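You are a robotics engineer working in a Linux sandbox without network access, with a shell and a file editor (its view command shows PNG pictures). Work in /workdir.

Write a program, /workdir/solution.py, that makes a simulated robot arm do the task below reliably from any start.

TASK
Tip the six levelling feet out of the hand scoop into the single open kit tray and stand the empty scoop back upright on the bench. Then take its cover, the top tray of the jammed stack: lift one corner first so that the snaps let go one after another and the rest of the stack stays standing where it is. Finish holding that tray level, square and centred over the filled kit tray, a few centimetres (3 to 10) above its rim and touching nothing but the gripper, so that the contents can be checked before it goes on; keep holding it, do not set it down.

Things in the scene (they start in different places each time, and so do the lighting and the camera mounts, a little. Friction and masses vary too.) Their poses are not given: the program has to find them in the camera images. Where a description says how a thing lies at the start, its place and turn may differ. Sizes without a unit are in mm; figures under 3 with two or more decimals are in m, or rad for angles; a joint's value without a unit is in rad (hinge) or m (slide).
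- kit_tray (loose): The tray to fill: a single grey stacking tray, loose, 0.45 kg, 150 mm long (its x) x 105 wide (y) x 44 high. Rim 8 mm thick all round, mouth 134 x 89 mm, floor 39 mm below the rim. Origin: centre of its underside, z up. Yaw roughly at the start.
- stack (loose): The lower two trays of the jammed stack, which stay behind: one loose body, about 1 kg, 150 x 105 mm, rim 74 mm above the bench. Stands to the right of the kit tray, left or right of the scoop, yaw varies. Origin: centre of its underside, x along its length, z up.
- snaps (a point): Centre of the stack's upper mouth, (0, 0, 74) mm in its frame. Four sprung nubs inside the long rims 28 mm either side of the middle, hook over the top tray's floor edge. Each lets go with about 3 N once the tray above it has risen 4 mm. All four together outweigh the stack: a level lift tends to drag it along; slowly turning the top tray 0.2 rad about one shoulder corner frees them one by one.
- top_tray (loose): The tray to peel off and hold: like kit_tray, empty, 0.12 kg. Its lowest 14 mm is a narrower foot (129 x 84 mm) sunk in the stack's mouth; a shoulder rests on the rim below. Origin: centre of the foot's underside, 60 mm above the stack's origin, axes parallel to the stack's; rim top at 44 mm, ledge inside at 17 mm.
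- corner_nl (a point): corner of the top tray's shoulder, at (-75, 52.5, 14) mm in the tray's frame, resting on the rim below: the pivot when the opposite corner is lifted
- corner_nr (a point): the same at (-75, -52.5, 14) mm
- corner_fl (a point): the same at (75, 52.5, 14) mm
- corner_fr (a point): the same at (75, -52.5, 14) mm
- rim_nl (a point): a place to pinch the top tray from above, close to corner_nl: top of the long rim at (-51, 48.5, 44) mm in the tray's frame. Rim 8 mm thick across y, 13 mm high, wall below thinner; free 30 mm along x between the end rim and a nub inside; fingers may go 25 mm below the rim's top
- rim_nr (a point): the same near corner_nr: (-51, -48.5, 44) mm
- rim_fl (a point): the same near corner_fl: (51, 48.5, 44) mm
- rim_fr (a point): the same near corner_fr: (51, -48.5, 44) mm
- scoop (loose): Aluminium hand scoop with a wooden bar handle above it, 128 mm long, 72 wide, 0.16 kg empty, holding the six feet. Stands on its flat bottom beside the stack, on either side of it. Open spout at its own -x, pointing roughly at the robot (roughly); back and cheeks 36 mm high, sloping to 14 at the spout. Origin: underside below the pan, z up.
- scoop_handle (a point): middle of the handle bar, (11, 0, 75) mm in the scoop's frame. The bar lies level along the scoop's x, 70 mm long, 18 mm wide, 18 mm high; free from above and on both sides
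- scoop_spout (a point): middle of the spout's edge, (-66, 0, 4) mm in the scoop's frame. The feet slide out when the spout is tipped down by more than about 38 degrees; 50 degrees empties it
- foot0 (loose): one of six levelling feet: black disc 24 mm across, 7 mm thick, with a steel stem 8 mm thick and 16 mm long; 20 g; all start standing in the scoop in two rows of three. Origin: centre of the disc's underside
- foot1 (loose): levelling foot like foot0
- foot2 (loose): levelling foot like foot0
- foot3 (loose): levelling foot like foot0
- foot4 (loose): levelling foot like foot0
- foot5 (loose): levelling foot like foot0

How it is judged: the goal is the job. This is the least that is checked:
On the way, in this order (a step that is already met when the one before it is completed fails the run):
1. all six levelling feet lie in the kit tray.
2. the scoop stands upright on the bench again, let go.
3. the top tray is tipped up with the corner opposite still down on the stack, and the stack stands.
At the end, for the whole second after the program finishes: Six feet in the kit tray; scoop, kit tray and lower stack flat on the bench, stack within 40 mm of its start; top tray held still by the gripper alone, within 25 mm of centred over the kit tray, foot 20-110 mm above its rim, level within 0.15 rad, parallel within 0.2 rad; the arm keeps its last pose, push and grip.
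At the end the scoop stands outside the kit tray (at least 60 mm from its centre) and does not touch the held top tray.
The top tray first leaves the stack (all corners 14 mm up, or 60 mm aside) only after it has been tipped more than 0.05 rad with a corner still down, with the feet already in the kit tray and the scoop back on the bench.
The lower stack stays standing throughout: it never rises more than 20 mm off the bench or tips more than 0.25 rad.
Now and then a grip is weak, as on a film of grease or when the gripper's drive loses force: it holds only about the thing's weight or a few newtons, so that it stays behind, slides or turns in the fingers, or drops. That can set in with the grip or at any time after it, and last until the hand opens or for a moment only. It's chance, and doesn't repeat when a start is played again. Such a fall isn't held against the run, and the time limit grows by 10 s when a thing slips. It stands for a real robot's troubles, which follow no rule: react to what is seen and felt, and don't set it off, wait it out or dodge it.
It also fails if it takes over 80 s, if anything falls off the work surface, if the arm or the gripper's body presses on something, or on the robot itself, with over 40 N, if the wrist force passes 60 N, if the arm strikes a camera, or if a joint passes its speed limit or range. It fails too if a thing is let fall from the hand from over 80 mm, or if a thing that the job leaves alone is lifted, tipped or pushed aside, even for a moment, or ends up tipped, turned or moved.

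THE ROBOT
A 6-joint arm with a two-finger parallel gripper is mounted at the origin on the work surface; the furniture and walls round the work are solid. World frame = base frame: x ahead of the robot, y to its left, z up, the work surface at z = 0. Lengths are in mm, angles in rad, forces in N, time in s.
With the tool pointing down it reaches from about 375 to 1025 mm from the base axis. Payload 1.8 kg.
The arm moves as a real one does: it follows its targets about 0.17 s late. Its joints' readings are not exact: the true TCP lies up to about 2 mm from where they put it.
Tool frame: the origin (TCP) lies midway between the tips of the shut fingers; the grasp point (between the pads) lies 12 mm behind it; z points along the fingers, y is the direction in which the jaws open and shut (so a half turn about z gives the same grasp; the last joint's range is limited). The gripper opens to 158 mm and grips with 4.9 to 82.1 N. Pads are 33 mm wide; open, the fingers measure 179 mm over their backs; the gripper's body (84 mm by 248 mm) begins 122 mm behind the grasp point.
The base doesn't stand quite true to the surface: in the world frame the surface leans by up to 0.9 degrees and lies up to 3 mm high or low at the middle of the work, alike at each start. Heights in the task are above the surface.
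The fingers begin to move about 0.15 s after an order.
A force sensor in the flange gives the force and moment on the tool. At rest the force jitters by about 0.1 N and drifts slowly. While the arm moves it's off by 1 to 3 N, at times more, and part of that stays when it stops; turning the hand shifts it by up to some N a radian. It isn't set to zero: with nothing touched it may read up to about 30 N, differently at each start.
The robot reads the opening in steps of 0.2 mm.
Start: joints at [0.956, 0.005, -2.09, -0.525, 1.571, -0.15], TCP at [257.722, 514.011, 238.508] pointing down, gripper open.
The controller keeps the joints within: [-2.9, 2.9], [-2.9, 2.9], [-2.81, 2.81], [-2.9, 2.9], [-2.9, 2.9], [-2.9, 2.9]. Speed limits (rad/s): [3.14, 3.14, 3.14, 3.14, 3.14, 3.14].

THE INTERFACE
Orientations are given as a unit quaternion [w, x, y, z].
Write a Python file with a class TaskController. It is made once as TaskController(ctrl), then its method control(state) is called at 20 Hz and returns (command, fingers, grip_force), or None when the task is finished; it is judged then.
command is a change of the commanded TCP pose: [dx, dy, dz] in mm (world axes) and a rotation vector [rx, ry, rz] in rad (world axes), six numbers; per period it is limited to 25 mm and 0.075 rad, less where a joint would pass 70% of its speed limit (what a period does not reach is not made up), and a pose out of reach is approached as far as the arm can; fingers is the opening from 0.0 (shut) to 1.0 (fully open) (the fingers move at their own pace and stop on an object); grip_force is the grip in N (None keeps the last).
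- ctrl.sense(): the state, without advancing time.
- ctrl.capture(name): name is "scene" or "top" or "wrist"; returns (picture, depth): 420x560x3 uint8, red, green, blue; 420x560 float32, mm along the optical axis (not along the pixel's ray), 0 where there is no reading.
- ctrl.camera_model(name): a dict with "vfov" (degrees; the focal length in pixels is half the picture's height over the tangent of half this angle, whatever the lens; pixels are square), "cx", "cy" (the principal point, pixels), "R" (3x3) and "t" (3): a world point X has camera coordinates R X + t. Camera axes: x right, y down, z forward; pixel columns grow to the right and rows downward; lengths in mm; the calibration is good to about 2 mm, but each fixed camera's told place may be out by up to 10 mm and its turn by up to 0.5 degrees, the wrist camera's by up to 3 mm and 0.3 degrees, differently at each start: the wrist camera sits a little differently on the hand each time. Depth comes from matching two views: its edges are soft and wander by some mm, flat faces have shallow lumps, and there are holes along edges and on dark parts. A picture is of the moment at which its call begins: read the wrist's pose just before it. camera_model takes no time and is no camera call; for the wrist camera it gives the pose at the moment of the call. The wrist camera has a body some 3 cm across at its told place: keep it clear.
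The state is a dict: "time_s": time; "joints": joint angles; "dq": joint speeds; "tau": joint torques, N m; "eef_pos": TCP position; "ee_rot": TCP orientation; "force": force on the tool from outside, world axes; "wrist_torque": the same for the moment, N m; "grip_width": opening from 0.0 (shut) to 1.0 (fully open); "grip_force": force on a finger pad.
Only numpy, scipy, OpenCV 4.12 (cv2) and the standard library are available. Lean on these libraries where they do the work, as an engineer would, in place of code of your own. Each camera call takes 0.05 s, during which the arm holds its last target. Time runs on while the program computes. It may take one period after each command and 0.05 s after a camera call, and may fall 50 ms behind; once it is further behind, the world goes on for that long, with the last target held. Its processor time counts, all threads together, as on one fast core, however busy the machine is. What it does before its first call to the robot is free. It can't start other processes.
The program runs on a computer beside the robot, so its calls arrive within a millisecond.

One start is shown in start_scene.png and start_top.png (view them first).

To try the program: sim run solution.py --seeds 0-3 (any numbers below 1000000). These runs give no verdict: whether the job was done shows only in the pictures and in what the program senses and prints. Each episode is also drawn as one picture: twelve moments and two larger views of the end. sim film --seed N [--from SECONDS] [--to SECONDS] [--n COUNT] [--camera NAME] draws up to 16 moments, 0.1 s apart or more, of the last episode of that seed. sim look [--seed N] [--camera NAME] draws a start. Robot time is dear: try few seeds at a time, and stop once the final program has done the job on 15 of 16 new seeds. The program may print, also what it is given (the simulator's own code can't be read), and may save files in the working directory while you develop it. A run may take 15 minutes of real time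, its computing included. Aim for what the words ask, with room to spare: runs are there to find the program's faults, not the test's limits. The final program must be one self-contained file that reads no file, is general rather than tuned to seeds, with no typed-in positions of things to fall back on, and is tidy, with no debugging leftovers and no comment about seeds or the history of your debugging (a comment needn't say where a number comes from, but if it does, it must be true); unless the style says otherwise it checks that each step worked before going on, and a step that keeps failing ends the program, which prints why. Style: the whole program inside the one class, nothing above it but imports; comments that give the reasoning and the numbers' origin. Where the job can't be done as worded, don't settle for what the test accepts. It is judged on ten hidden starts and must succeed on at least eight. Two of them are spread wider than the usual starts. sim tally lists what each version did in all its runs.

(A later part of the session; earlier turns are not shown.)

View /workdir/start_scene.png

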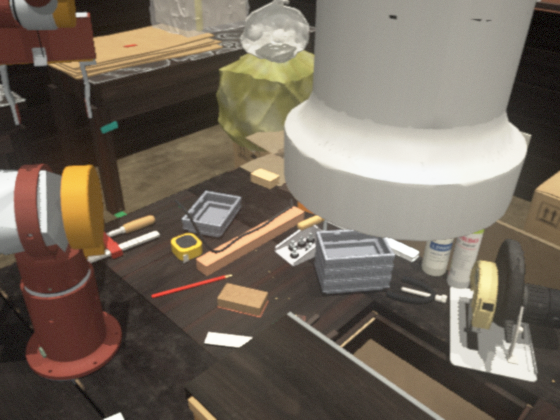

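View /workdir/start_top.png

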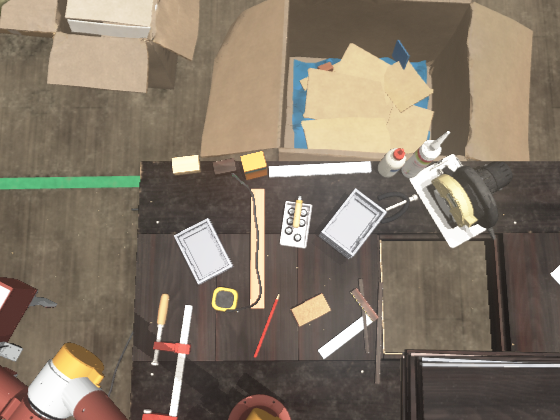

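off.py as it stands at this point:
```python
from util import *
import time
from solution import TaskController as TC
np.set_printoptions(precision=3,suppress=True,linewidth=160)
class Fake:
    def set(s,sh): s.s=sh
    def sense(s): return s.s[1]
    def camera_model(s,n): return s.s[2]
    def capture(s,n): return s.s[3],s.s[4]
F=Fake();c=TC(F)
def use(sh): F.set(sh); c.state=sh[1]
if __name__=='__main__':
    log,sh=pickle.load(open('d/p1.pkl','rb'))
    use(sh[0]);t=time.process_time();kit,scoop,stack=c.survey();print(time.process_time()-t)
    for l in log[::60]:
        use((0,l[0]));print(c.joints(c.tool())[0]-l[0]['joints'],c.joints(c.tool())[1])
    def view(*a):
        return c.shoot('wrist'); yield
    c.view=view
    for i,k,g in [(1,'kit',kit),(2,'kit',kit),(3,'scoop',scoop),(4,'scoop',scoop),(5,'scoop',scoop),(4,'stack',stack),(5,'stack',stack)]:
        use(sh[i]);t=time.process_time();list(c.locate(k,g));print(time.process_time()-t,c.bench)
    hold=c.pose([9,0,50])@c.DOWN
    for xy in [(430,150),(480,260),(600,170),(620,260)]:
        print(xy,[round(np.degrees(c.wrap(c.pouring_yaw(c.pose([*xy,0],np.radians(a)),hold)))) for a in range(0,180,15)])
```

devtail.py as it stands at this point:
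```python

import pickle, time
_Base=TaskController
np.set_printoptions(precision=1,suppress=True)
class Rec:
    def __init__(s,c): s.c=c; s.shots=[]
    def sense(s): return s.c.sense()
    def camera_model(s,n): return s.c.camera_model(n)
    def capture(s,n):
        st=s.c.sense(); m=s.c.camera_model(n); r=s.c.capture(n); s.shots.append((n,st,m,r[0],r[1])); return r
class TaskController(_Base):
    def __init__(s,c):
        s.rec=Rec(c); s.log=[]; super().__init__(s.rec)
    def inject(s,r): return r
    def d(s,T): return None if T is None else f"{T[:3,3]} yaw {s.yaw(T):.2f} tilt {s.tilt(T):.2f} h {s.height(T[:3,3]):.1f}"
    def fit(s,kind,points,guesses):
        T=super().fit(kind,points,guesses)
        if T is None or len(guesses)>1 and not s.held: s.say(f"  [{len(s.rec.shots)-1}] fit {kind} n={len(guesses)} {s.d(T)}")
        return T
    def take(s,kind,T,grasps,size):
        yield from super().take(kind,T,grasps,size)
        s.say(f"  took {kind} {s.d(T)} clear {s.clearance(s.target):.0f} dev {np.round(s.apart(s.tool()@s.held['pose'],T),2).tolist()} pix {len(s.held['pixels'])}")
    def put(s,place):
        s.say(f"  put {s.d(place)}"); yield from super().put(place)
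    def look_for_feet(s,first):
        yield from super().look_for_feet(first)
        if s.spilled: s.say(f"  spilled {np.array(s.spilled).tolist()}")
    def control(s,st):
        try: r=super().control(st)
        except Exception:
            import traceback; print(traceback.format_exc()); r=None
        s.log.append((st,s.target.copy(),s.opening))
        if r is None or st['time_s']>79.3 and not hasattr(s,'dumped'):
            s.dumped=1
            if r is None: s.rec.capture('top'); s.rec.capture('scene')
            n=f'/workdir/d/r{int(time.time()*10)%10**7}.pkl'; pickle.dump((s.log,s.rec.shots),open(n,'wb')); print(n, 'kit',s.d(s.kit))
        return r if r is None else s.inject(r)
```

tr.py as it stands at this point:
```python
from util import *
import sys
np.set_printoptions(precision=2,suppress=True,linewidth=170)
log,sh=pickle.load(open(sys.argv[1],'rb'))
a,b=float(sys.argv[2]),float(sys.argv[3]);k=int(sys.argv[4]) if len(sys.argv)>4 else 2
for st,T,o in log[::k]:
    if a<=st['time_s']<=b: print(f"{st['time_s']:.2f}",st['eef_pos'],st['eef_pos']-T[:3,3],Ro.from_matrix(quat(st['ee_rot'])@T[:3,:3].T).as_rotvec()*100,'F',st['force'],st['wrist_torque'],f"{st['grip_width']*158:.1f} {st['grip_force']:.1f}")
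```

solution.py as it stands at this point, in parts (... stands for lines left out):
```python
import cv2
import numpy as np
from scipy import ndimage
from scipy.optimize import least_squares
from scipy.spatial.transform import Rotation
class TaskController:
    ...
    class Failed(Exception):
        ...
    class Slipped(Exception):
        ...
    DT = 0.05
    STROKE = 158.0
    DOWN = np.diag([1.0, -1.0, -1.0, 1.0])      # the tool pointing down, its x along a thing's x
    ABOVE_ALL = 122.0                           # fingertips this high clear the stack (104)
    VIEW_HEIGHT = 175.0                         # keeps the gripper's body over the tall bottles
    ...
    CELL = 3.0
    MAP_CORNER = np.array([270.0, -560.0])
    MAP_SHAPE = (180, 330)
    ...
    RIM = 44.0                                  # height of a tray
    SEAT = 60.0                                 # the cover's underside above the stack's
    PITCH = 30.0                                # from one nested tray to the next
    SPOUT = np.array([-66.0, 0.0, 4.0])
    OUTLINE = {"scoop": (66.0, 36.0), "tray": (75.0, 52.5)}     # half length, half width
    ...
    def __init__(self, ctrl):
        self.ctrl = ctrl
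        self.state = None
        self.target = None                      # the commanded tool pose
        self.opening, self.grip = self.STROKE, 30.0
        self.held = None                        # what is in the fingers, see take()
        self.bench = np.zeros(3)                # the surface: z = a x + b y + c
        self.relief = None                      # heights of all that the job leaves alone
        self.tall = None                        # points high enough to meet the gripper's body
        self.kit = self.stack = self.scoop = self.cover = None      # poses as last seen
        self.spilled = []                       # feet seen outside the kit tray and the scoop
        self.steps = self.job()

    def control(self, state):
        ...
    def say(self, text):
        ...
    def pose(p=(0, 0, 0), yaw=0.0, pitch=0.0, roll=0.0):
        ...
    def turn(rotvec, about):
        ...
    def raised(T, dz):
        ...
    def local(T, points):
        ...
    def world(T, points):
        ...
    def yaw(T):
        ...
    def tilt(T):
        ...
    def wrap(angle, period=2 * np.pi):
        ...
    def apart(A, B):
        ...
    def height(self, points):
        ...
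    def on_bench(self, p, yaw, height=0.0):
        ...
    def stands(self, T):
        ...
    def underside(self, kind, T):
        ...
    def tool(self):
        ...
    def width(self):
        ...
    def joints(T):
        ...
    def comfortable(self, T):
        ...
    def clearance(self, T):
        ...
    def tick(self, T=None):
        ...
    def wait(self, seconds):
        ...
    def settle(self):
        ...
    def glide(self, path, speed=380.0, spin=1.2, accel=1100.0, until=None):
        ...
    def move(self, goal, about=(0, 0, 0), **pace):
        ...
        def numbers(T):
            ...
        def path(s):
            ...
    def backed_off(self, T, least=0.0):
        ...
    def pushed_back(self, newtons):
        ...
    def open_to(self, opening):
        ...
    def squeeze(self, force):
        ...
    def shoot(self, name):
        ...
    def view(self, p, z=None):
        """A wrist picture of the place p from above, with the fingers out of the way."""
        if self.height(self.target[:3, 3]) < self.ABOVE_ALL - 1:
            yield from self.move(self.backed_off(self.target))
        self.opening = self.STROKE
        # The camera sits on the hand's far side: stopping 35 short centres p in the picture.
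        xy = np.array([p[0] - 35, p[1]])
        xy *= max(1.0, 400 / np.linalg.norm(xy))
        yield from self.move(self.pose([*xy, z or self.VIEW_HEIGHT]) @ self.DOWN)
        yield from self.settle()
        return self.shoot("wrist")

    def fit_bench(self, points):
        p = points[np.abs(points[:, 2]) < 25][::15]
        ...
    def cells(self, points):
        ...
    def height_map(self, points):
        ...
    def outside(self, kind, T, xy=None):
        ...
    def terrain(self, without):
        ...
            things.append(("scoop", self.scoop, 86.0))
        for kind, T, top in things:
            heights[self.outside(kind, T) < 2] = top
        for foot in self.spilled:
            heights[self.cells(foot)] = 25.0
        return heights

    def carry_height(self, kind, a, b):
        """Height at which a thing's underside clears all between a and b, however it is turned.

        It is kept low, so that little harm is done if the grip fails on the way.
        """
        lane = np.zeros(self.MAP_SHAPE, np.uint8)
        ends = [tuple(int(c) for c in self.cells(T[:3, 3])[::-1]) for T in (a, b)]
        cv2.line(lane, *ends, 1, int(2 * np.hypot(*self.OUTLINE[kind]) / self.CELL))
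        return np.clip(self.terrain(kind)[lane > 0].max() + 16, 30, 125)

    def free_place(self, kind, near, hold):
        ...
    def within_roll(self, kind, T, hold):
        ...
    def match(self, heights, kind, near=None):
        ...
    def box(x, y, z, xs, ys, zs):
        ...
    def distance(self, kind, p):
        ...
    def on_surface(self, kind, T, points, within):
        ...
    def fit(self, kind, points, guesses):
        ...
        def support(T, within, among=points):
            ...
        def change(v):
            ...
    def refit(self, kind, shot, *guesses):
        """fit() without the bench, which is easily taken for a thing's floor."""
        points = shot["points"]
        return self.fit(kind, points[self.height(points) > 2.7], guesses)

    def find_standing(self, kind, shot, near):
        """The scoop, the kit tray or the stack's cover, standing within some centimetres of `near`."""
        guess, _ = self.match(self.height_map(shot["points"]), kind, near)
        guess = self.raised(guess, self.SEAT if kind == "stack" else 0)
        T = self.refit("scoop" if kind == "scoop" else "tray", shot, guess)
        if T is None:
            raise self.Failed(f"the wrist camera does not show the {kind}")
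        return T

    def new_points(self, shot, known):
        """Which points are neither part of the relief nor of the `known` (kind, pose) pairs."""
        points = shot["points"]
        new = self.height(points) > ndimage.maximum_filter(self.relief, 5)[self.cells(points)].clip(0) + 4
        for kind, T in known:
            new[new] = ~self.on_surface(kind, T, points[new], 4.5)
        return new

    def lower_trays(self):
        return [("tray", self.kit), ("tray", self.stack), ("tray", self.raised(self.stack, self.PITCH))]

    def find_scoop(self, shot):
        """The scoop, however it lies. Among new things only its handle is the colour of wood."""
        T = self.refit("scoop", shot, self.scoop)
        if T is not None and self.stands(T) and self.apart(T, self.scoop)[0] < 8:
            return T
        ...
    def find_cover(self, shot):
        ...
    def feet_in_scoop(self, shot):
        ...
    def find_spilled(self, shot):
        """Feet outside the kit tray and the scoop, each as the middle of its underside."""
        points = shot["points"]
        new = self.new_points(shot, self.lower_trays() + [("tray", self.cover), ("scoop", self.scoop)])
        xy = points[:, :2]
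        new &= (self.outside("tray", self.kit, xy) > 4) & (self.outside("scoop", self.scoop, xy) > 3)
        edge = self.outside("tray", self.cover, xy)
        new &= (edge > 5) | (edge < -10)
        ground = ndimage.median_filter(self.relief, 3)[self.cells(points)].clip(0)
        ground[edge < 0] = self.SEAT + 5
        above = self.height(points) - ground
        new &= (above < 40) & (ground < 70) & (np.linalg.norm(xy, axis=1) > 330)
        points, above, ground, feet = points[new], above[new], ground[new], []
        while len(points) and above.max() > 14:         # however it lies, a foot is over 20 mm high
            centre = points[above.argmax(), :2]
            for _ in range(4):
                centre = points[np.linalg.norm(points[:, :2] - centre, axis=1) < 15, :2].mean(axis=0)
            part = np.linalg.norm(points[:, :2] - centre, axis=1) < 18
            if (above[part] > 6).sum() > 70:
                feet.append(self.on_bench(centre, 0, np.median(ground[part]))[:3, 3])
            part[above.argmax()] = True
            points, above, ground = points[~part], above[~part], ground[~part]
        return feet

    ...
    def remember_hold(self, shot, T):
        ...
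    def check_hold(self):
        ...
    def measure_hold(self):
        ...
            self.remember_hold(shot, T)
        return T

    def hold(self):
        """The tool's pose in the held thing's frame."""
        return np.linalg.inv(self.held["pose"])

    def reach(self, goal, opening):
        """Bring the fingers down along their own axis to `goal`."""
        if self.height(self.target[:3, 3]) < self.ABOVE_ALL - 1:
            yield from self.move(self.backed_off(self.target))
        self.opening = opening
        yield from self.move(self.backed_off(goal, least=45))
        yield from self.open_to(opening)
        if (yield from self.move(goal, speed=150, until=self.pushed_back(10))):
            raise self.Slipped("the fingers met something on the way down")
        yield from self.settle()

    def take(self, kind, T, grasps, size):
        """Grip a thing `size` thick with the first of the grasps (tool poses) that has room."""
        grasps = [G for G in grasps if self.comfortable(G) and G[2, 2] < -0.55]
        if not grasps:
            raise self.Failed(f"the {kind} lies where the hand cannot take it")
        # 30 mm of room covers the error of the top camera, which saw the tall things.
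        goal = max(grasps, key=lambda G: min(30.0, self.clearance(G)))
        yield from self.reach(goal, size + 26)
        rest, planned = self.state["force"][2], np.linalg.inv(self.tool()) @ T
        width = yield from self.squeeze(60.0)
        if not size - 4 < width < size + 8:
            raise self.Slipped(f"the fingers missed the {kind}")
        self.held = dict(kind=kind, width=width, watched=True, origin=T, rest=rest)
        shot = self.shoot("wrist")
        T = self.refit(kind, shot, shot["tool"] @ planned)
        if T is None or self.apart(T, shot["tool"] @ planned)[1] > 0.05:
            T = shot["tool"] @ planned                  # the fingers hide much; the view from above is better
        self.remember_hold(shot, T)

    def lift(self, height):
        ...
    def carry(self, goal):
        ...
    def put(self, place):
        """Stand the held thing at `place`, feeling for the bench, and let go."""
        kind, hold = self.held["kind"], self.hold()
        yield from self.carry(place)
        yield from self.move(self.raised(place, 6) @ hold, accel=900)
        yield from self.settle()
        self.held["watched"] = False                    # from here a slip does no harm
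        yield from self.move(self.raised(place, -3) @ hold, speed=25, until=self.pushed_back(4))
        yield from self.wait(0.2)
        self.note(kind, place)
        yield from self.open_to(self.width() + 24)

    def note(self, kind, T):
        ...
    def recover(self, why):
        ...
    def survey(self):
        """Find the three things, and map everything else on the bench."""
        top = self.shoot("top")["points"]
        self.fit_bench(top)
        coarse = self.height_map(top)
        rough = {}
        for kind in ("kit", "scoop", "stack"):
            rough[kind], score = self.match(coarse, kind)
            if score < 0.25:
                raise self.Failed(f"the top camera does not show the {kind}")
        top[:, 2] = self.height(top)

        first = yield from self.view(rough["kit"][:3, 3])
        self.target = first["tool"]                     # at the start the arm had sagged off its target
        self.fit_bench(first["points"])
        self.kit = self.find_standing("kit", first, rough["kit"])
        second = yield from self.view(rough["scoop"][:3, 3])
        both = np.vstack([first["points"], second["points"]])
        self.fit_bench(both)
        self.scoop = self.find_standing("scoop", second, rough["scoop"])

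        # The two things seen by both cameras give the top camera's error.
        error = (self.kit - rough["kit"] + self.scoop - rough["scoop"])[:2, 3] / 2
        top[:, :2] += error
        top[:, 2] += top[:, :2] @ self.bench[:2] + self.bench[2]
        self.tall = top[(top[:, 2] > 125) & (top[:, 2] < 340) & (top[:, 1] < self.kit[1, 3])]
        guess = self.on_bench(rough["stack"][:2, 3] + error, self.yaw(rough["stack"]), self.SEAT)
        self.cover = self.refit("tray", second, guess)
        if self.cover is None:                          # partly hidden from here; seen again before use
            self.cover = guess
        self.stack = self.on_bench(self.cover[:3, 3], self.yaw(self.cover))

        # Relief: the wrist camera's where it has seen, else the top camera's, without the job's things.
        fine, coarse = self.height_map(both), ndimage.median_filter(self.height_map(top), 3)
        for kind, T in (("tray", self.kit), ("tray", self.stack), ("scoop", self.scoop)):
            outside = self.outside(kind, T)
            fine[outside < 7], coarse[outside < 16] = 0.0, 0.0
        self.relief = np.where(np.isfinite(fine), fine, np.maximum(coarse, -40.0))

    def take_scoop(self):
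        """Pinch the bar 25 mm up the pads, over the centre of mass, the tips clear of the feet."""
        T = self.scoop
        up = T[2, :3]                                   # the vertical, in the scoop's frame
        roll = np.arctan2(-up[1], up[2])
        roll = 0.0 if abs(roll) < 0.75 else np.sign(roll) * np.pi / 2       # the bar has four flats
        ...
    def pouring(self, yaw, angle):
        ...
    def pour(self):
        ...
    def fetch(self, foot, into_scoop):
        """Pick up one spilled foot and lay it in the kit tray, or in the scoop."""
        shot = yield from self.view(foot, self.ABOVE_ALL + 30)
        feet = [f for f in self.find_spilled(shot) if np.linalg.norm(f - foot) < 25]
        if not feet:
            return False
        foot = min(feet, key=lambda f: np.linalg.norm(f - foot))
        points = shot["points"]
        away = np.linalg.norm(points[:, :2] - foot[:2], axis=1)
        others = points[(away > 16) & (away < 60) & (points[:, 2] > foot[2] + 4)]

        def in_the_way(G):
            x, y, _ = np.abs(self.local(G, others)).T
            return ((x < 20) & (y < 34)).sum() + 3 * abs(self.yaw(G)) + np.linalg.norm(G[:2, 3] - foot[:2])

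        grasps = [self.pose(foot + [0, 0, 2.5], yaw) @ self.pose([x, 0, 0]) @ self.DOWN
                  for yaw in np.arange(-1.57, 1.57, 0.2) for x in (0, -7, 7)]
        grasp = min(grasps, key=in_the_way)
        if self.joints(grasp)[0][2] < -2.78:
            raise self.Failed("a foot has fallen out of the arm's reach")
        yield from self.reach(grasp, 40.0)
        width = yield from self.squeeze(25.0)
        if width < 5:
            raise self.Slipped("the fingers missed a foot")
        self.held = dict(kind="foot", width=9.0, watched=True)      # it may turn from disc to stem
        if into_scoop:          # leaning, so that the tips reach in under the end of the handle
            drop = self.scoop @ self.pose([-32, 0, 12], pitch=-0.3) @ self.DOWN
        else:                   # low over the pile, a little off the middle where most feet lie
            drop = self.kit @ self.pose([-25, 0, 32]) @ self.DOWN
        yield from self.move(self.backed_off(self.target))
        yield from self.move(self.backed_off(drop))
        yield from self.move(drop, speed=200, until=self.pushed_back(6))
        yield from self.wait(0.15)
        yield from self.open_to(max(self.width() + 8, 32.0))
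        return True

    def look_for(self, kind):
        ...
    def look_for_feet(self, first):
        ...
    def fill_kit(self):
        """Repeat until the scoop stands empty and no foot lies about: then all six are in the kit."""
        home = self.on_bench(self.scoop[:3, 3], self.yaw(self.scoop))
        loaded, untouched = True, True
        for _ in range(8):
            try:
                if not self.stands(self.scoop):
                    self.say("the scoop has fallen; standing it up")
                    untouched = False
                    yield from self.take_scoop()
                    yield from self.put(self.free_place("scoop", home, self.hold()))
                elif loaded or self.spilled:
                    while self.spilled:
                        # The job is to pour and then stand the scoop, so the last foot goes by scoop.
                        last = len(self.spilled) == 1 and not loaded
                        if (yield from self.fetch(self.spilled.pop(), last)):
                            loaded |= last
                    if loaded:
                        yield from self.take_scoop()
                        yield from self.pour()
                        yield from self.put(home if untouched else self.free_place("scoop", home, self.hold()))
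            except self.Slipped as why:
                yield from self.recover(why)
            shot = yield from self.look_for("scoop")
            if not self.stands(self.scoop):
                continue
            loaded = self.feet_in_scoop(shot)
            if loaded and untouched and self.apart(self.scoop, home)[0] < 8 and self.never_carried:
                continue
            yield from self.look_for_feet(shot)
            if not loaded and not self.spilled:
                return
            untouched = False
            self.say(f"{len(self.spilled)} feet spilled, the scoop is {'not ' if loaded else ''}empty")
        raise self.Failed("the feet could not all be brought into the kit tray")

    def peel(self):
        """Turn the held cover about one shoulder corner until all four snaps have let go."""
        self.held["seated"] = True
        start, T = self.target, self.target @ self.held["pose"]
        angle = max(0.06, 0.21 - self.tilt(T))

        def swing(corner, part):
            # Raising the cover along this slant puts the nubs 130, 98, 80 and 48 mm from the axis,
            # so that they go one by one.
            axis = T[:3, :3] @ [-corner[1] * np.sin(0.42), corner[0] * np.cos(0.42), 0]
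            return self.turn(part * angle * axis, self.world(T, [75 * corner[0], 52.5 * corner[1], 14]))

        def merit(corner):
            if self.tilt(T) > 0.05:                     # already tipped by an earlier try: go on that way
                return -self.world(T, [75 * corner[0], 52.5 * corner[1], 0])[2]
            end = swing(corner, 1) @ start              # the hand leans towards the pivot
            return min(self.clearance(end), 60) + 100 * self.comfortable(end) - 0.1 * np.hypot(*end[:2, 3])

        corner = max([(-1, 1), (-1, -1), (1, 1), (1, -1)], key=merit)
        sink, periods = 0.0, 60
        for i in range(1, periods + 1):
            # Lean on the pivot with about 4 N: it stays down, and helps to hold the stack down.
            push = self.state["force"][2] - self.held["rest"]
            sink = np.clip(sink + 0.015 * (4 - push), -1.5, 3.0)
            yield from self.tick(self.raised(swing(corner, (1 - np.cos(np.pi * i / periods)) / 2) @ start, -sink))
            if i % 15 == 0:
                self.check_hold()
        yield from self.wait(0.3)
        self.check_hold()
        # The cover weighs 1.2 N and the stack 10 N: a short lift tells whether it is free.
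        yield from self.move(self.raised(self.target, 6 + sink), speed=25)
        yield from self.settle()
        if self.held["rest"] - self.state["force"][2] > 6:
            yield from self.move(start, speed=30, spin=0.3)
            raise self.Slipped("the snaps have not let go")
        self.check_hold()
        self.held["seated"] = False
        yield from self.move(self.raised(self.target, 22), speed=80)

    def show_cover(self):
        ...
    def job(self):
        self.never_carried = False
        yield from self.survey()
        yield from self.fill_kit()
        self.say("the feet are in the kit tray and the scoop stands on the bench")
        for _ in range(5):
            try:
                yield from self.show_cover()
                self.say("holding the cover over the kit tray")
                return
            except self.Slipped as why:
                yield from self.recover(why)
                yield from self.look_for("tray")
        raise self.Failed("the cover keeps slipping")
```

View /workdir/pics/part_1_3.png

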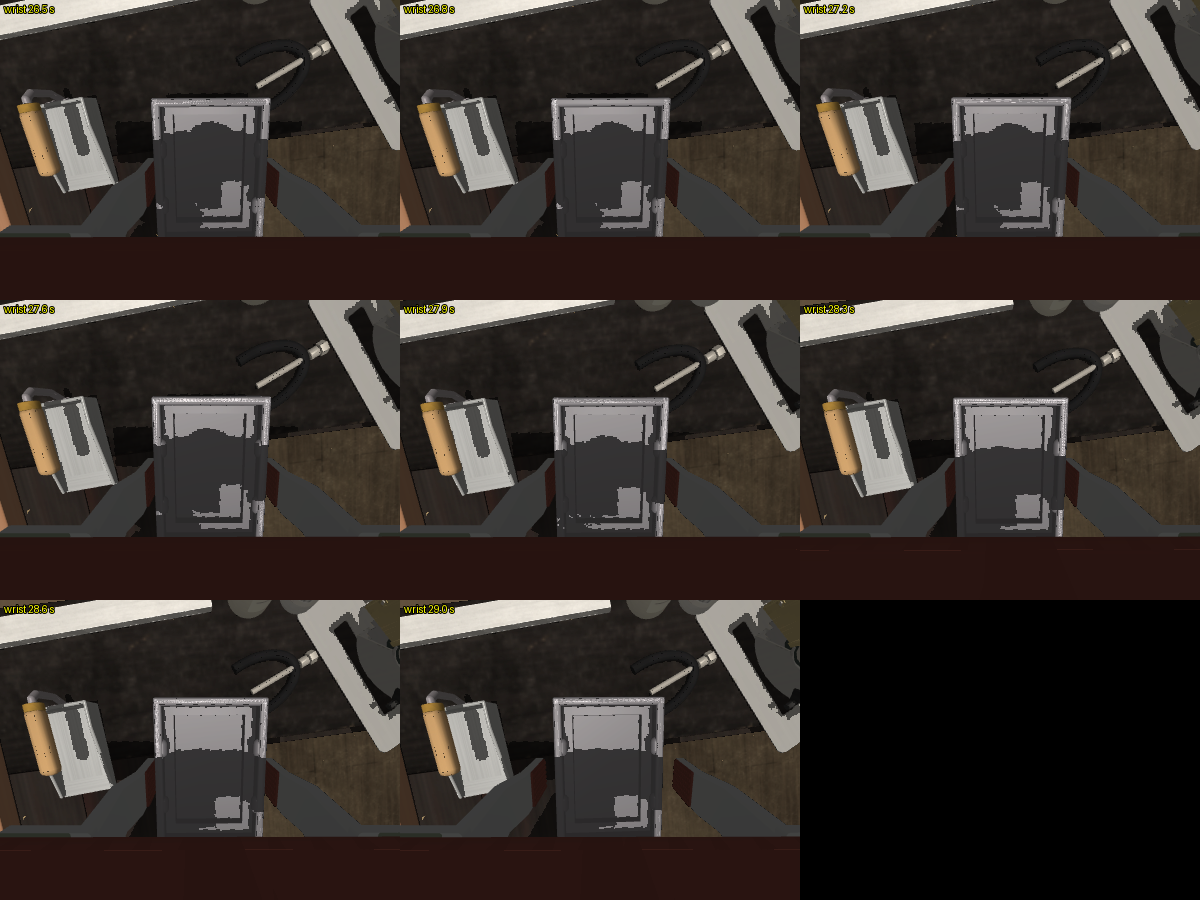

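```bash
cd /workdir; cat > t3.py <<'E'
from off import *
for f in ['d/r2201851.pkl','d/r2201787.pkl']:
    log,sh=pickle.load(open(f,'rb'));ref=None
    for s in sh:
        if s[0]=='wrist' and abs(s[1]['grip_width']*158-105)<2:
            use(s);c.held={'kind':'tray'};o=c.shoot('wrist');T=c.fit('tray',o['points'],[o['tool']@np.linalg.inv(c.pose([0,0,23])@c.DOWN)])
            h=np.linalg.inv(o['tool'])@T
            if ref is None: ref=h;T0=T
            D=np.linalg.inv(ref)@h
            print(round(s[1]['time_s'],1),D[:3,3],Ro.from_matrix(D[:3,:3]).as_rotvec(),'tilt',round(c.apart(T,T0)[1],3),c.local(T0,c.world(T,[[x,y,14] for x in(-75,75) for y in (-52.5,52.5)]))[:,2]-14)
E
python3 t3.py
```

```text
26.8 [-0.  0.  0.] [ 0.  0. -0.] tilt 0.0 [0. 0. 0. 0.]
27.6 [-0.253  0.311 -0.047] [ 0.003  0.013 -0.006] tilt 0.008 [ 0.322 -0.133  0.567  0.111]
28.4 [-0.561  0.064 -0.034] [0.003 0.014 0.   ] tilt 0.059 [ 1.847 -1.334  9.385  6.203]
29.2 [-0.249  0.042  0.017] [0.002 0.006 0.   ] tilt 0.147 [ 7.168  0.576 26.952 20.359]
30.0 [-0.294 -0.011  0.002] [ 0.001  0.006 -0.001] tilt 0.186 [ 7.644 -0.598 32.833 24.592]
30.4 [-0.122  0.05  -0.015] [ 0.001  0.006 -0.001] tilt 0.187 [ 7.384 -0.891 32.703 24.428]
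31.1 [-0.326  0.199 -0.01 ] [ 0.001  0.006 -0.003] tilt 0.185 [12.572  4.562 37.628 29.619]
32.5 [-0.132  0.168 -0.002] [ 0.003  0.007 -0.005] tilt 0.184 [52.673 45.307 76.759 69.393]
33.0 [-0.461  0.119 -0.007] [ 0.002  0.006 -0.001] tilt 0.252 [47.274 42.756 62.194 57.677]
33.6 [-0.433 -0.047 -0.029] [ 0.003  0.006 -0.005] tilt 0.452 [47.94  46.658 54.186 52.904]
34.1 [-0.175  0.109 -0.014] [0.002 0.005 0.001] tilt 0.577 [45.715 46.181 45.854 46.32 ]
34.7 [-0.272 -0.028 -0.02 ] [0.002 0.006 0.003] tilt 0.585 [40.557 40.682 39.513 39.638]
34.8 [-0.207  0.099 -0.024] [ 0.002  0.006 -0.   ] tilt 0.588 [40.606 40.749 39.563 39.705]
29.2 [-0.  0. -0.] [-0.  0. -0.] tilt 0.0 [0. 0. 0. 0.]
30.0 [-0.024 -0.071  0.038] [-0.002  0.011 -0.   ] tilt 0.009 [ 0.464 -0.322  1.296  0.51 ]
30.8 [-0.227 -0.127  0.079] [0.    0.017 0.002] tilt 0.059 [ 1.637 -1.3    9.441  6.504]
31.6 [0.096 0.017 0.058] [ 0.     0.005 -0.001] tilt 0.154 [ 7.439  0.59  28.198 21.349]
32.4 [-0.057 -0.004  0.053] [-0.001  0.005 -0.002] tilt 0.195 [ 7.934 -0.721 34.155 25.5  ]
32.7 [-0.141 -0.121  0.02 ] [-0.003  0.008  0.004] tilt 0.195 [ 8.029 -0.956 34.097 25.112]
33.3 [-0.038  0.145  0.069] [0.    0.005 0.   ] tilt 0.19 [10.337  2.196 36.183 28.042]
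33.7 [-0.053  0.057 -0.009] [-0.002  0.004 -0.002] tilt 0.195 [13.546  5.217 39.988 31.659]
34.8 [-0.177  0.092  0.051] [ 0.001  0.005 -0.004] tilt 0.198 [38.01  30.993 60.185 53.168]
35.4 [-0.003 -0.024  0.051] [-0.001  0.005  0.   ] tilt 0.478 [39.053 35.905 48.052 44.905]
36.2 [-0.045 -0.017  0.031] [-0.001  0.004  0.001] tilt 0.725 [39.424 39.062 39.251 38.89 ]
36.2 [-0.036 -0.001  0.013] [-0.001  0.004  0.001] tilt 0.725 [39.272 38.82  39.021 38.57 ]
```

```bash
cd /workdir; cat > ed.py <<'E'
def rep(*pairs):
    s=open('solution.py').read()
    for a,b in pairs:
        assert s.count(a)==1,(s.count(a),a)
        s=s.replace(a,b)
    open('solution.py','w').write(s)
E
cat > e1.py <<'E'
from ed import rep
rep(
("""        self.tall = None  ""","""        self.ceiling = None                     # a point above this height was not there at the start
        self.sight = None                       # the points of the last view from above
        self.tall = None  """),
("""        yield from self.settle()
        return self.shoot("wrist")
""","""        yield from self.settle()
        shot = self.shoot("wrist")
        self.sight = shot["points"]
        return shot
"""),
("ndimage.maximum_filter(self.relief, 5)[self.cells(points)].clip(0) + 4","self.ceiling[self.cells(points)]"),
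("""np.maximum(coarse, -40.0))
""","""np.maximum(coarse, -40.0))
        # Where only the top camera has seen, allow for its blur; near the bench's edges it smears
        # things into the floor below, so that nothing there can be called new.
        vague = ndimage.uniform_filter(np.isfinite(fine) * 1.0, 5) < 0.5
        self.ceiling = np.where(vague, ndimage.maximum_filter(self.relief, 9).clip(0) + 6,
                                ndimage.maximum_filter(self.relief, 5).clip(0) + 4)
        self.ceiling[vague & (ndimage.minimum_filter(self.relief, 17) < -20)] = np.inf
"""),
("""        new &= (above < 40) & (ground < 70) & (np.linalg.norm(xy, axis=1) > 330)
""","""        # A foot rolls in a small circle, so it stays near where the scoop has been.
        near = self.lane(self.home, self.kit, 160) | self.lane(self.scoop, self.kit, 160)
        new &= (above < 40) & (ground < 70) & near[self.cells(points)]
"""),
("""    def carry_height(self, kind, a, b):""","""    def lane(self, a, b, radius):
        \"\"\"The cells within `radius` of the line between two poses.\"\"\"
        mask = np.zeros(self.MAP_SHAPE, np.uint8)
        ends = [tuple(int(c) for c in self.cells(T[:3, 3])[::-1]) for T in (a, b)]
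        return cv2.line(mask, *ends, 1, int(2 * radius / self.CELL)) > 0

    def carry_height(self, kind, a, b):"""),
("""        lane = np.zeros(self.MAP_SHAPE, np.uint8)
        ends = [tuple(int(c) for c in self.cells(T[:3, 3])[::-1]) for T in (a, b)]
        cv2.line(lane, *ends, 1, int(2 * np.hypot(*self.OUTLINE[kind]) / self.CELL))
        return np.clip(self.terrain(kind)[lane > 0].max() + 16, 30, 125)
""","""        lane = self.lane(a, b, np.hypot(*self.OUTLINE[kind]))
        return np.clip(self.terrain(kind)[lane].max() + 16, 30, 125)
"""),
("""        self.spilled = []                       #""","""        self.home = None                        # where the scoop stood at the start
        self.spilled = []                       #"""),
("""    def reach(self, goal, opening):
        \"\"\"Bring the fingers down along their own axis to `goal`.\"\"\"
""","""    def in_the_way(self, goal, opening):
        \"\"\"How many of the last seen points the fingers would meet on their way down to `goal`.\"\"\"
        near = self.sight[(np.abs(self.sight[:, :2] - goal[:2, 3]) < 130).all(1)]
        x, y, z = self.local(goal, near[self.height(near) > 5]).T
        behind_pad = np.abs(y) - opening / 2            # a finger is 33 wide and 10.5 thick
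        return ((np.abs(x) < 18.5) & (behind_pad > -2) & (behind_pad < 12.5) & (z < 0)).sum()

    def feel_down(self, goal, speed, newtons):
        \"\"\"Move to `goal` unless something is met first; True if so.\"\"\"
        met = yield from self.move(goal, speed=speed, until=self.pushed_back(newtons))
        if met:                                         # the target is ahead of the arm: take it back
            yield from self.tick(self.raised(self.target, self.tool()[2, 3] - self.target[2, 3]))
        return met

    def reach(self, goal, opening, speed):
        \"\"\"Bring the fingers down along their own axis to `goal`, the last 35 mm at `speed`.\"\"\"
"""),
("""        if (yield from self.move(goal, speed=150, until=self.pushed_back(10))):
            raise""","""        if self.apart(self.target, goal)[0] > 75:
            yield from self.move(goal @ self.pose([0, 0, -35]))
        if (yield from self.feel_down(goal, speed, 8)):
            raise"""),
("""        goal = max(grasps, key=lambda G: min(30.0, self.clearance(G)))
        yield from self.reach(goal, size + 26)
""","""        goal, opening = max(((G, size + gap) for gap in (26, 14) for G in grasps), key=lambda option:
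                            min(30.0, self.clearance(option[0])) - max(10, self.in_the_way(*option)))
        yield from self.reach(goal, opening, 120 if self.in_the_way(goal, opening) <= 10 else 50)
"""),
("""        yield from self.move(self.raised(place, -3) @ hold, speed=25, until=self.pushed_back(4))
        yield from self.wait(0.2)
""","""        yield from self.feel_down(self.raised(place, -3) @ hold, 25, 4)
        yield from self.wait(0.2)
"""),
("""        points = shot["points"]
        away = np.linalg.norm(points[:, :2] - foot[:2], axis=1)
        others = points[(away > 16) & (away < 60) & (points[:, 2] > foot[2] + 4)]

        def in_the_way(G):
            x, y, _ = np.abs(self.local(G, others)).T
            return ((x < 20) & (y < 34)).sum() + 3 * abs(self.yaw(G)) + np.linalg.norm(G[:2, 3] - foot[:2])

        grasps = [self.pose(foot + [0, 0, 2.5], yaw) @ self.pose([x, 0, 0]) @ self.DOWN
                  for yaw in np.arange(-1.57, 1.57, 0.2) for x in (0, -7, 7)]
        grasp = min(grasps, key=in_the_way)
        if self.joints(grasp)[0][2] < -2.78:
            raise self.Failed("a foot has fallen out of the arm's reach")
        yield from self.reach(grasp, 40.0)
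""","""        self.sight = self.sight[np.linalg.norm(self.sight[:, :2] - foot[:2], axis=1) < 60]
        grasps = [self.pose(foot + [0, 0, 3], yaw) @ self.pose([x, 0, 0]) @ self.DOWN
                  for yaw in np.arange(-1.57, 1.57, 0.2) for x in (0, -8, 8)]
        grasp = min(grasps, key=lambda G: self.in_the_way(G, 38.0) + 3 * abs(self.yaw(G))
                    + np.linalg.norm(G[:2, 3] - foot[:2]))
        if self.joints(grasp)[0][2] < -2.78:
            raise self.Failed("a foot has fallen out of the arm's reach")
        yield from self.reach(grasp, 38.0, 60)
"""),
("""        yield from self.move(drop, speed=200, until=self.pushed_back(6))
""","""        yield from self.move(drop @ self.pose([0, 0, -20]))
        yield from self.feel_down(drop, 60, 6)
"""),
("""        home = self.on_bench(self.scoop[:3, 3], self.yaw(self.scoop))
        loaded, untouched = True, True
""","""        self.home = self.on_bench(self.scoop[:3, 3], self.yaw(self.scoop))
        loaded, carried = True, False
"""),
("""                    untouched = False
                    yield from self.take_scoop()
                    yield from self.put(self.free_place("scoop", home, self.hold()))
""","""                    yield from self.take_scoop()
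                    yield from self.put(self.free_place("scoop", self.home, self.hold()))
"""),
("""                        yield from self.pour()
                        yield from self.put(home if untouched else self.free_place("scoop", home, self.hold()))
""","""                        carried = True
                        yield from self.pour()
                        yield from self.put(self.on_bench(self.scoop[:3, 3], self.yaw(self.scoop)))
"""),
("""            if loaded and untouched and self.apart(self.scoop, home)[0] < 8 and self.never_carried:
                continue
""","""            if loaded and not carried:                  # it only stayed behind
                continue
"""),
("""            untouched = False
            self.say(f"{len""","""            self.say(f"{len"""),
("        self.never_carried = False\n",""),
("0.21 - self.tilt(T)","0.22 - self.tilt(T)"),
("sink + 0.015 * (4 - push), -1.5, 3.0","sink + 0.02 * (4 - push), -1.5, 3.5"),
)
E
python3 e1.py
cat > devtail.py <<'E'

import pickle, time, os
_Base=TaskController
np.set_printoptions(precision=1,suppress=True)
FAULT=None
class Rec:
    def __init__(s,c): s.c=c; s.shots=[]
    def sense(s): return s.c.sense()
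    def camera_model(s,n): return s.c.camera_model(n)
    def capture(s,n):
        st=s.c.sense(); m=s.c.camera_model(n); r=s.c.capture(n); s.shots.append((n,st,m,r[0],r[1])); return r
class TaskController(_Base):
    def __init__(s,c):
        s.rec=Rec(c); s.log=[]; s.marks={}; s.fault=None; super().__init__(s.rec)
    def mark(s,k): s.marks.setdefault(k,s.state['time_s'])
    def inject(s,r):
        if FAULT and s.fault is None and s.kit is not None:
            n=int(open('/workdir/d/count').read()); open('/workdir/d/count','w').write(str(n+1)); s.fault=FAULT[n%len(FAULT)]; s.say(f'FAULT {s.fault}')
        if s.fault and s.fault[0] in s.marks:
            k,t0,dur,gap=s.fault; t=s.state['time_s']-s.marks[k]
            if t0<=t<t0+dur:
                if not hasattr(s,'w0'): s.w0=s.width(); s.say(f"  inject at {s.tool()[:3,3]} tilt {np.pi-s.tilt(s.tool()):.2f}")
                return r[0],(s.w0+gap)/158,r[2]
        return r
    def d(s,T): return None if T is None else f"{T[:3,3]} yaw {s.yaw(T):.2f} tilt {s.tilt(T):.2f} h {s.height(T[:3,3]):.1f}"
    def fit(s,kind,points,guesses):
        T=super().fit(kind,points,guesses)
        if T is None or len(guesses)>1: s.say(f"  [{len(s.rec.shots)-1}] fit {kind} n={len(guesses)} {s.d(T)}")
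        return T
    def take(s,kind,T,grasps,size):
        yield from super().take(kind,T,grasps,size); s.mark(kind)
        s.say(f"  took {kind} {s.d(T)} clear {s.clearance(s.target):.0f} way {s.in_the_way(s.target,size+26)} dev {np.round(s.apart(s.tool()@s.held['pose'],T),2).tolist()}")
    def carry(s,g):
        yield from super().carry(g); s.mark('over_'+s.held['kind'])
    def peel(s):
        yield from super().peel(); s.mark('peeled')
    def put(s,place):
        s.mark('put'); s.say(f"  put {s.d(place)}"); yield from super().put(place)
    def fetch(s,f,i):
        s.say(f"  fetch {f} {i}"); return (yield from super().fetch(f,i))
    def look_for_feet(s,first):
        yield from super().look_for_feet(first)
        if s.spilled: s.say(f"  [{len(s.rec.shots)-1}] spilled {np.array(s.spilled).round().tolist()}")
    def control(s,st):
        try: r=super().control(st)
        except Exception:
            import traceback; print(traceback.format_exc()); r=None
        s.log.append((st,s.target.copy(),s.opening))
        if r is None or st['time_s']>79.3 and not hasattr(s,'dumped'):
            s.dumped=1
            if r is None: s.rec.capture('top'); s.rec.capture('scene')
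            sh=[(n,a,m,cv2.imencode('.jpg',i)[1],np.uint16(np.clip(d*20,0,65535))) for n,a,m,i,d in s.rec.shots]
            n=f'/workdir/d/r{int(time.time()*10)%10**7}.pkl'; pickle.dump((s.log,sh),open(n,'wb')); print(n, 'kit',s.d(s.kit))
        return r if r is None else s.inject(r)
E
cat >> util.py <<'E'
def load(f):
    log,sh=pickle.load(open(f,'rb'))
    if sh[0][4].dtype==np.uint16: sh=[(n,a,m,cv2.imdecode(i,1),np.float32(d)/20) for n,a,m,i,d in sh]
    return log,sh
E
sed -i "s/pickle.load(open(sys.argv\[1\],'rb'))/load(sys.argv[1])/" shots.py tr.py
cat > mk.sh <<'E'
# usage: mk.sh "<fault list>"
echo 0 > d/count; cat solution.py devtail.py | sed "s/^FAULT=None/FAULT=$1/" > dev.py
E
rm d/r2202039.pkl; sh mk.sh "[('scoop',2.2,.5,6),('over_scoop',1.9,.5,6),('put',.9,.5,6),('peeled',1.0,.5,6)]"; sim run dev.py --seeds 5-8
```

```text
seed 5: stopped at 12.87 s: the force at the wrist passed 60 N (12.87 s, 1.38 s of it while the program computed)
  peaks (forces smoothed over 0.04 s; joint_speed as a share of its limit): {'wrist_N': 60.98, 'joint_speed': 0.55}
  printed:
      3.0 s  FAULT ('scoop', 2.2, 0.5, 6)
      7.8 s    took scoop [ 556.6 -252.9    2.5] yaw -0.04 tilt 0.02 h 0.1 clear 81 way 0 dev [1.3, 0.02]
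     10.0 s    inject at [ 562.9 -199.9  174.8] tilt 0.02
     10.5 s  the scoop has moved in the fingers; trying again
     10.7 s    [8] fit scoop n=63 [545.9 -56.5 105.8] yaw -0.75 tilt 0.21 h 106.1
     10.7 s    put [ 411.  -101.    -0.6] yaw -0.75 tilt 0.01 h 0.0
seed 6: ran (54.5 s, 2.05 s of it while the program computed)
  peaks (forces smoothed over 0.04 s; joint_speed as a share of its limit): {'wrist_N': 21.54, 'joint_speed': 0.42}
  printed:
      3.1 s  FAULT ('peeled', 1.0, 0.5, 6)
      8.0 s    took scoop [ 524.8 -290.6    7. ] yaw 0.07 tilt 0.01 h 0.0 clear 92 way 0 dev [1.32, 0.02]
     17.3 s    put [ 524.8 -290.6    7. ] yaw 0.07 tilt 0.01 h 0.0
     28.2 s  the feet are in the kit tray and the scoop stands on the bench
     30.4 s    took tray [ 502.6 -120.    64.2] yaw 0.22 tilt 0.01 h 59.5 clear 172 way 0 dev [1.69, 0.0]
     36.4 s    inject at [530.4  12.3 133.5] tilt 0.14
     36.6 s  the tray has moved in the fingers; trying again
     36.8 s    [36] fit tray n=63 None
     38.2 s    [37] fit tray n=32 [555.3 115.4   1.9] yaw -0.06 tilt 0.01 h 0.1
     40.5 s  the fingers met something on the way down; trying again
     42.2 s    [38] fit tray n=32 [555.  116.    1.8] yaw 3.07 tilt 0.01 h 0.1
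     44.4 s  the fingers met something on the way down; trying again
     46.1 s    [39] fit tray n=32 [555.2 115.9   1.8] yaw 3.07 tilt 0.01 h 0.1
     48.7 s  the fingers missed the tray; trying again
     50.6 s    [40] fit tray n=32 None
     51.6 s    [41] fit tray n=32 None
     52.9 s    [42] fit tray n=32 None
     52.9 s  stopped: the tray has fallen where it cannot be made out
    /workdir/d/r2204665.pkl kit [573.8 225.9   0.1] yaw -0.12 tilt 0.01 h -0.3
seed 7: ran (34.51 s, 1.66 s of it while the program computed)
  peaks (forces smoothed over 0.04 s; joint_speed as a share of its limit): {'wrist_N': 52.12, 'joint_speed': 0.53}
  printed:
      3.2 s  FAULT ('put', 0.9, 0.5, 6)
      7.2 s    took scoop [ 551.  -124.4    3.1] yaw -0.13 tilt 0.01 h 0.1 clear 150 way 0 dev [1.82, 0.01]
     15.3 s    put [ 551.  -124.4    3. ] yaw -0.13 tilt 0.01 h -0.0
     16.2 s    inject at [554.7 -55.  110.9] tilt 0.02
     17.0 s  the scoop has left the fingers; trying again
     18.9 s    [19] fit scoop n=1 None
     18.9 s    [19] fit scoop n=90 [ 521.1 -137.8    3.4] yaw -0.43 tilt 0.01 h 0.3
     22.9 s  the feet are in the kit tray and the scoop stands on the bench
     25.1 s    took tray [ 563.  -290.9   64.6] yaw 0.12 tilt 0.01 h 59.2 clear 55 way 0 dev [1.2, 0.0]
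     32.9 s    [34] fit tray n=63 [495.  146.4  98.4] yaw -1.07 tilt 0.01 h 99.1
     32.9 s  holding the cover over the kit tray
    /workdir/d/r2204383.pkl kit [494.2 147.3  -1. ] yaw -1.08 tilt 0.01 h -0.3
seed 8: ran (46.66 s, 2.31 s of it while the program computed)
  peaks (forces smoothed over 0.04 s; joint_speed as a share of its limit): {'wrist_N': 34.24, 'joint_speed': 0.52}
  printed:
      3.0 s  FAULT ('over_scoop', 1.9, 0.5, 6)
      7.9 s    took scoop [ 521.1 -300.8    5. ] yaw 0.12 tilt 0.02 h -0.1 clear 82 way 0 dev [1.92, 0.02]
     13.5 s    inject at [546.5 165.3 134.1] tilt 0.58
     13.9 s  the scoop has moved in the fingers; trying again
     14.1 s    [14] fit scoop n=63 None
     16.7 s    [15] fit scoop n=1 None
     16.7 s    [15] fit scoop n=90 [426.  112.5  47.8] yaw 0.47 tilt 2.01 h 48.8
     16.7 s  the scoop has fallen; standing it up
     18.7 s  the fingers met something on the way down; trying again
     20.8 s    [16] fit scoop n=90 [427.  112.   47.6] yaw 0.47 tilt 2.01 h 48.6
     20.8 s  the scoop has fallen; standing it up
     22.8 s  the fingers met something on the way down; trying again
     24.8 s    [17] fit scoop n=90 [425.8 111.4  47.6] yaw 0.47 tilt 2.01 h 48.6
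     24.8 s  the scoop has fallen; standing it up
     26.8 s  the fingers met something on the way down; trying again
     28.9 s    [18] fit scoop n=90 [427.  112.   47.6] yaw 0.47 tilt 2.00 h 48.7
     28.9 s  the scoop has fallen; standing it up
     30.9 s  the fingers met something on the way down; trying again
     32.9 s    [19] fit scoop n=90 [427.2 112.   47.6] yaw 0.47 tilt 2.00 h 48.6
     32.9 s  the scoop has fallen; standing it up
     34.9 s  the fingers met something on the way down; trying again
     36.9 s    [20] fit scoop n=90 [426.1 111.5  47.5] yaw 0.47 tilt 2.01 h 48.5
     36.9 s  the scoop has fallen; standing it up
     39.0 s  the fingers met something on the way down; trying again
     41.0 s    [21] fit scoop n=90 [426.8 111.9  47.7] yaw 0.47 tilt 2.01 h 48.7
     41.0 s  the scoop has fallen; standing it up
     43.0 s  the fingers met something on the way down; trying again
     45.0 s    [22] fit scoop n=90 [427.2 112.1  47.7] yaw 0.47 tilt 2.00 h 48.7
     45.0 s  stopped: the feet could not all be brought into the kit tray
    /workdir/d/r2204556.pkl kit [508.  203.9  -2.2] yaw -0.11 tilt 0.02 h -0.3
seed 5 drawn, picture: /workdir/pics/film_12_5.png
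seed 6 drawn, picture: /workdir/pics/film_12_6.png
seed 7 drawn, picture: /workdir/pics/film_12_7.png
seed 8 drawn, picture: /workdir/pics/film_12_8.png
4 run
```

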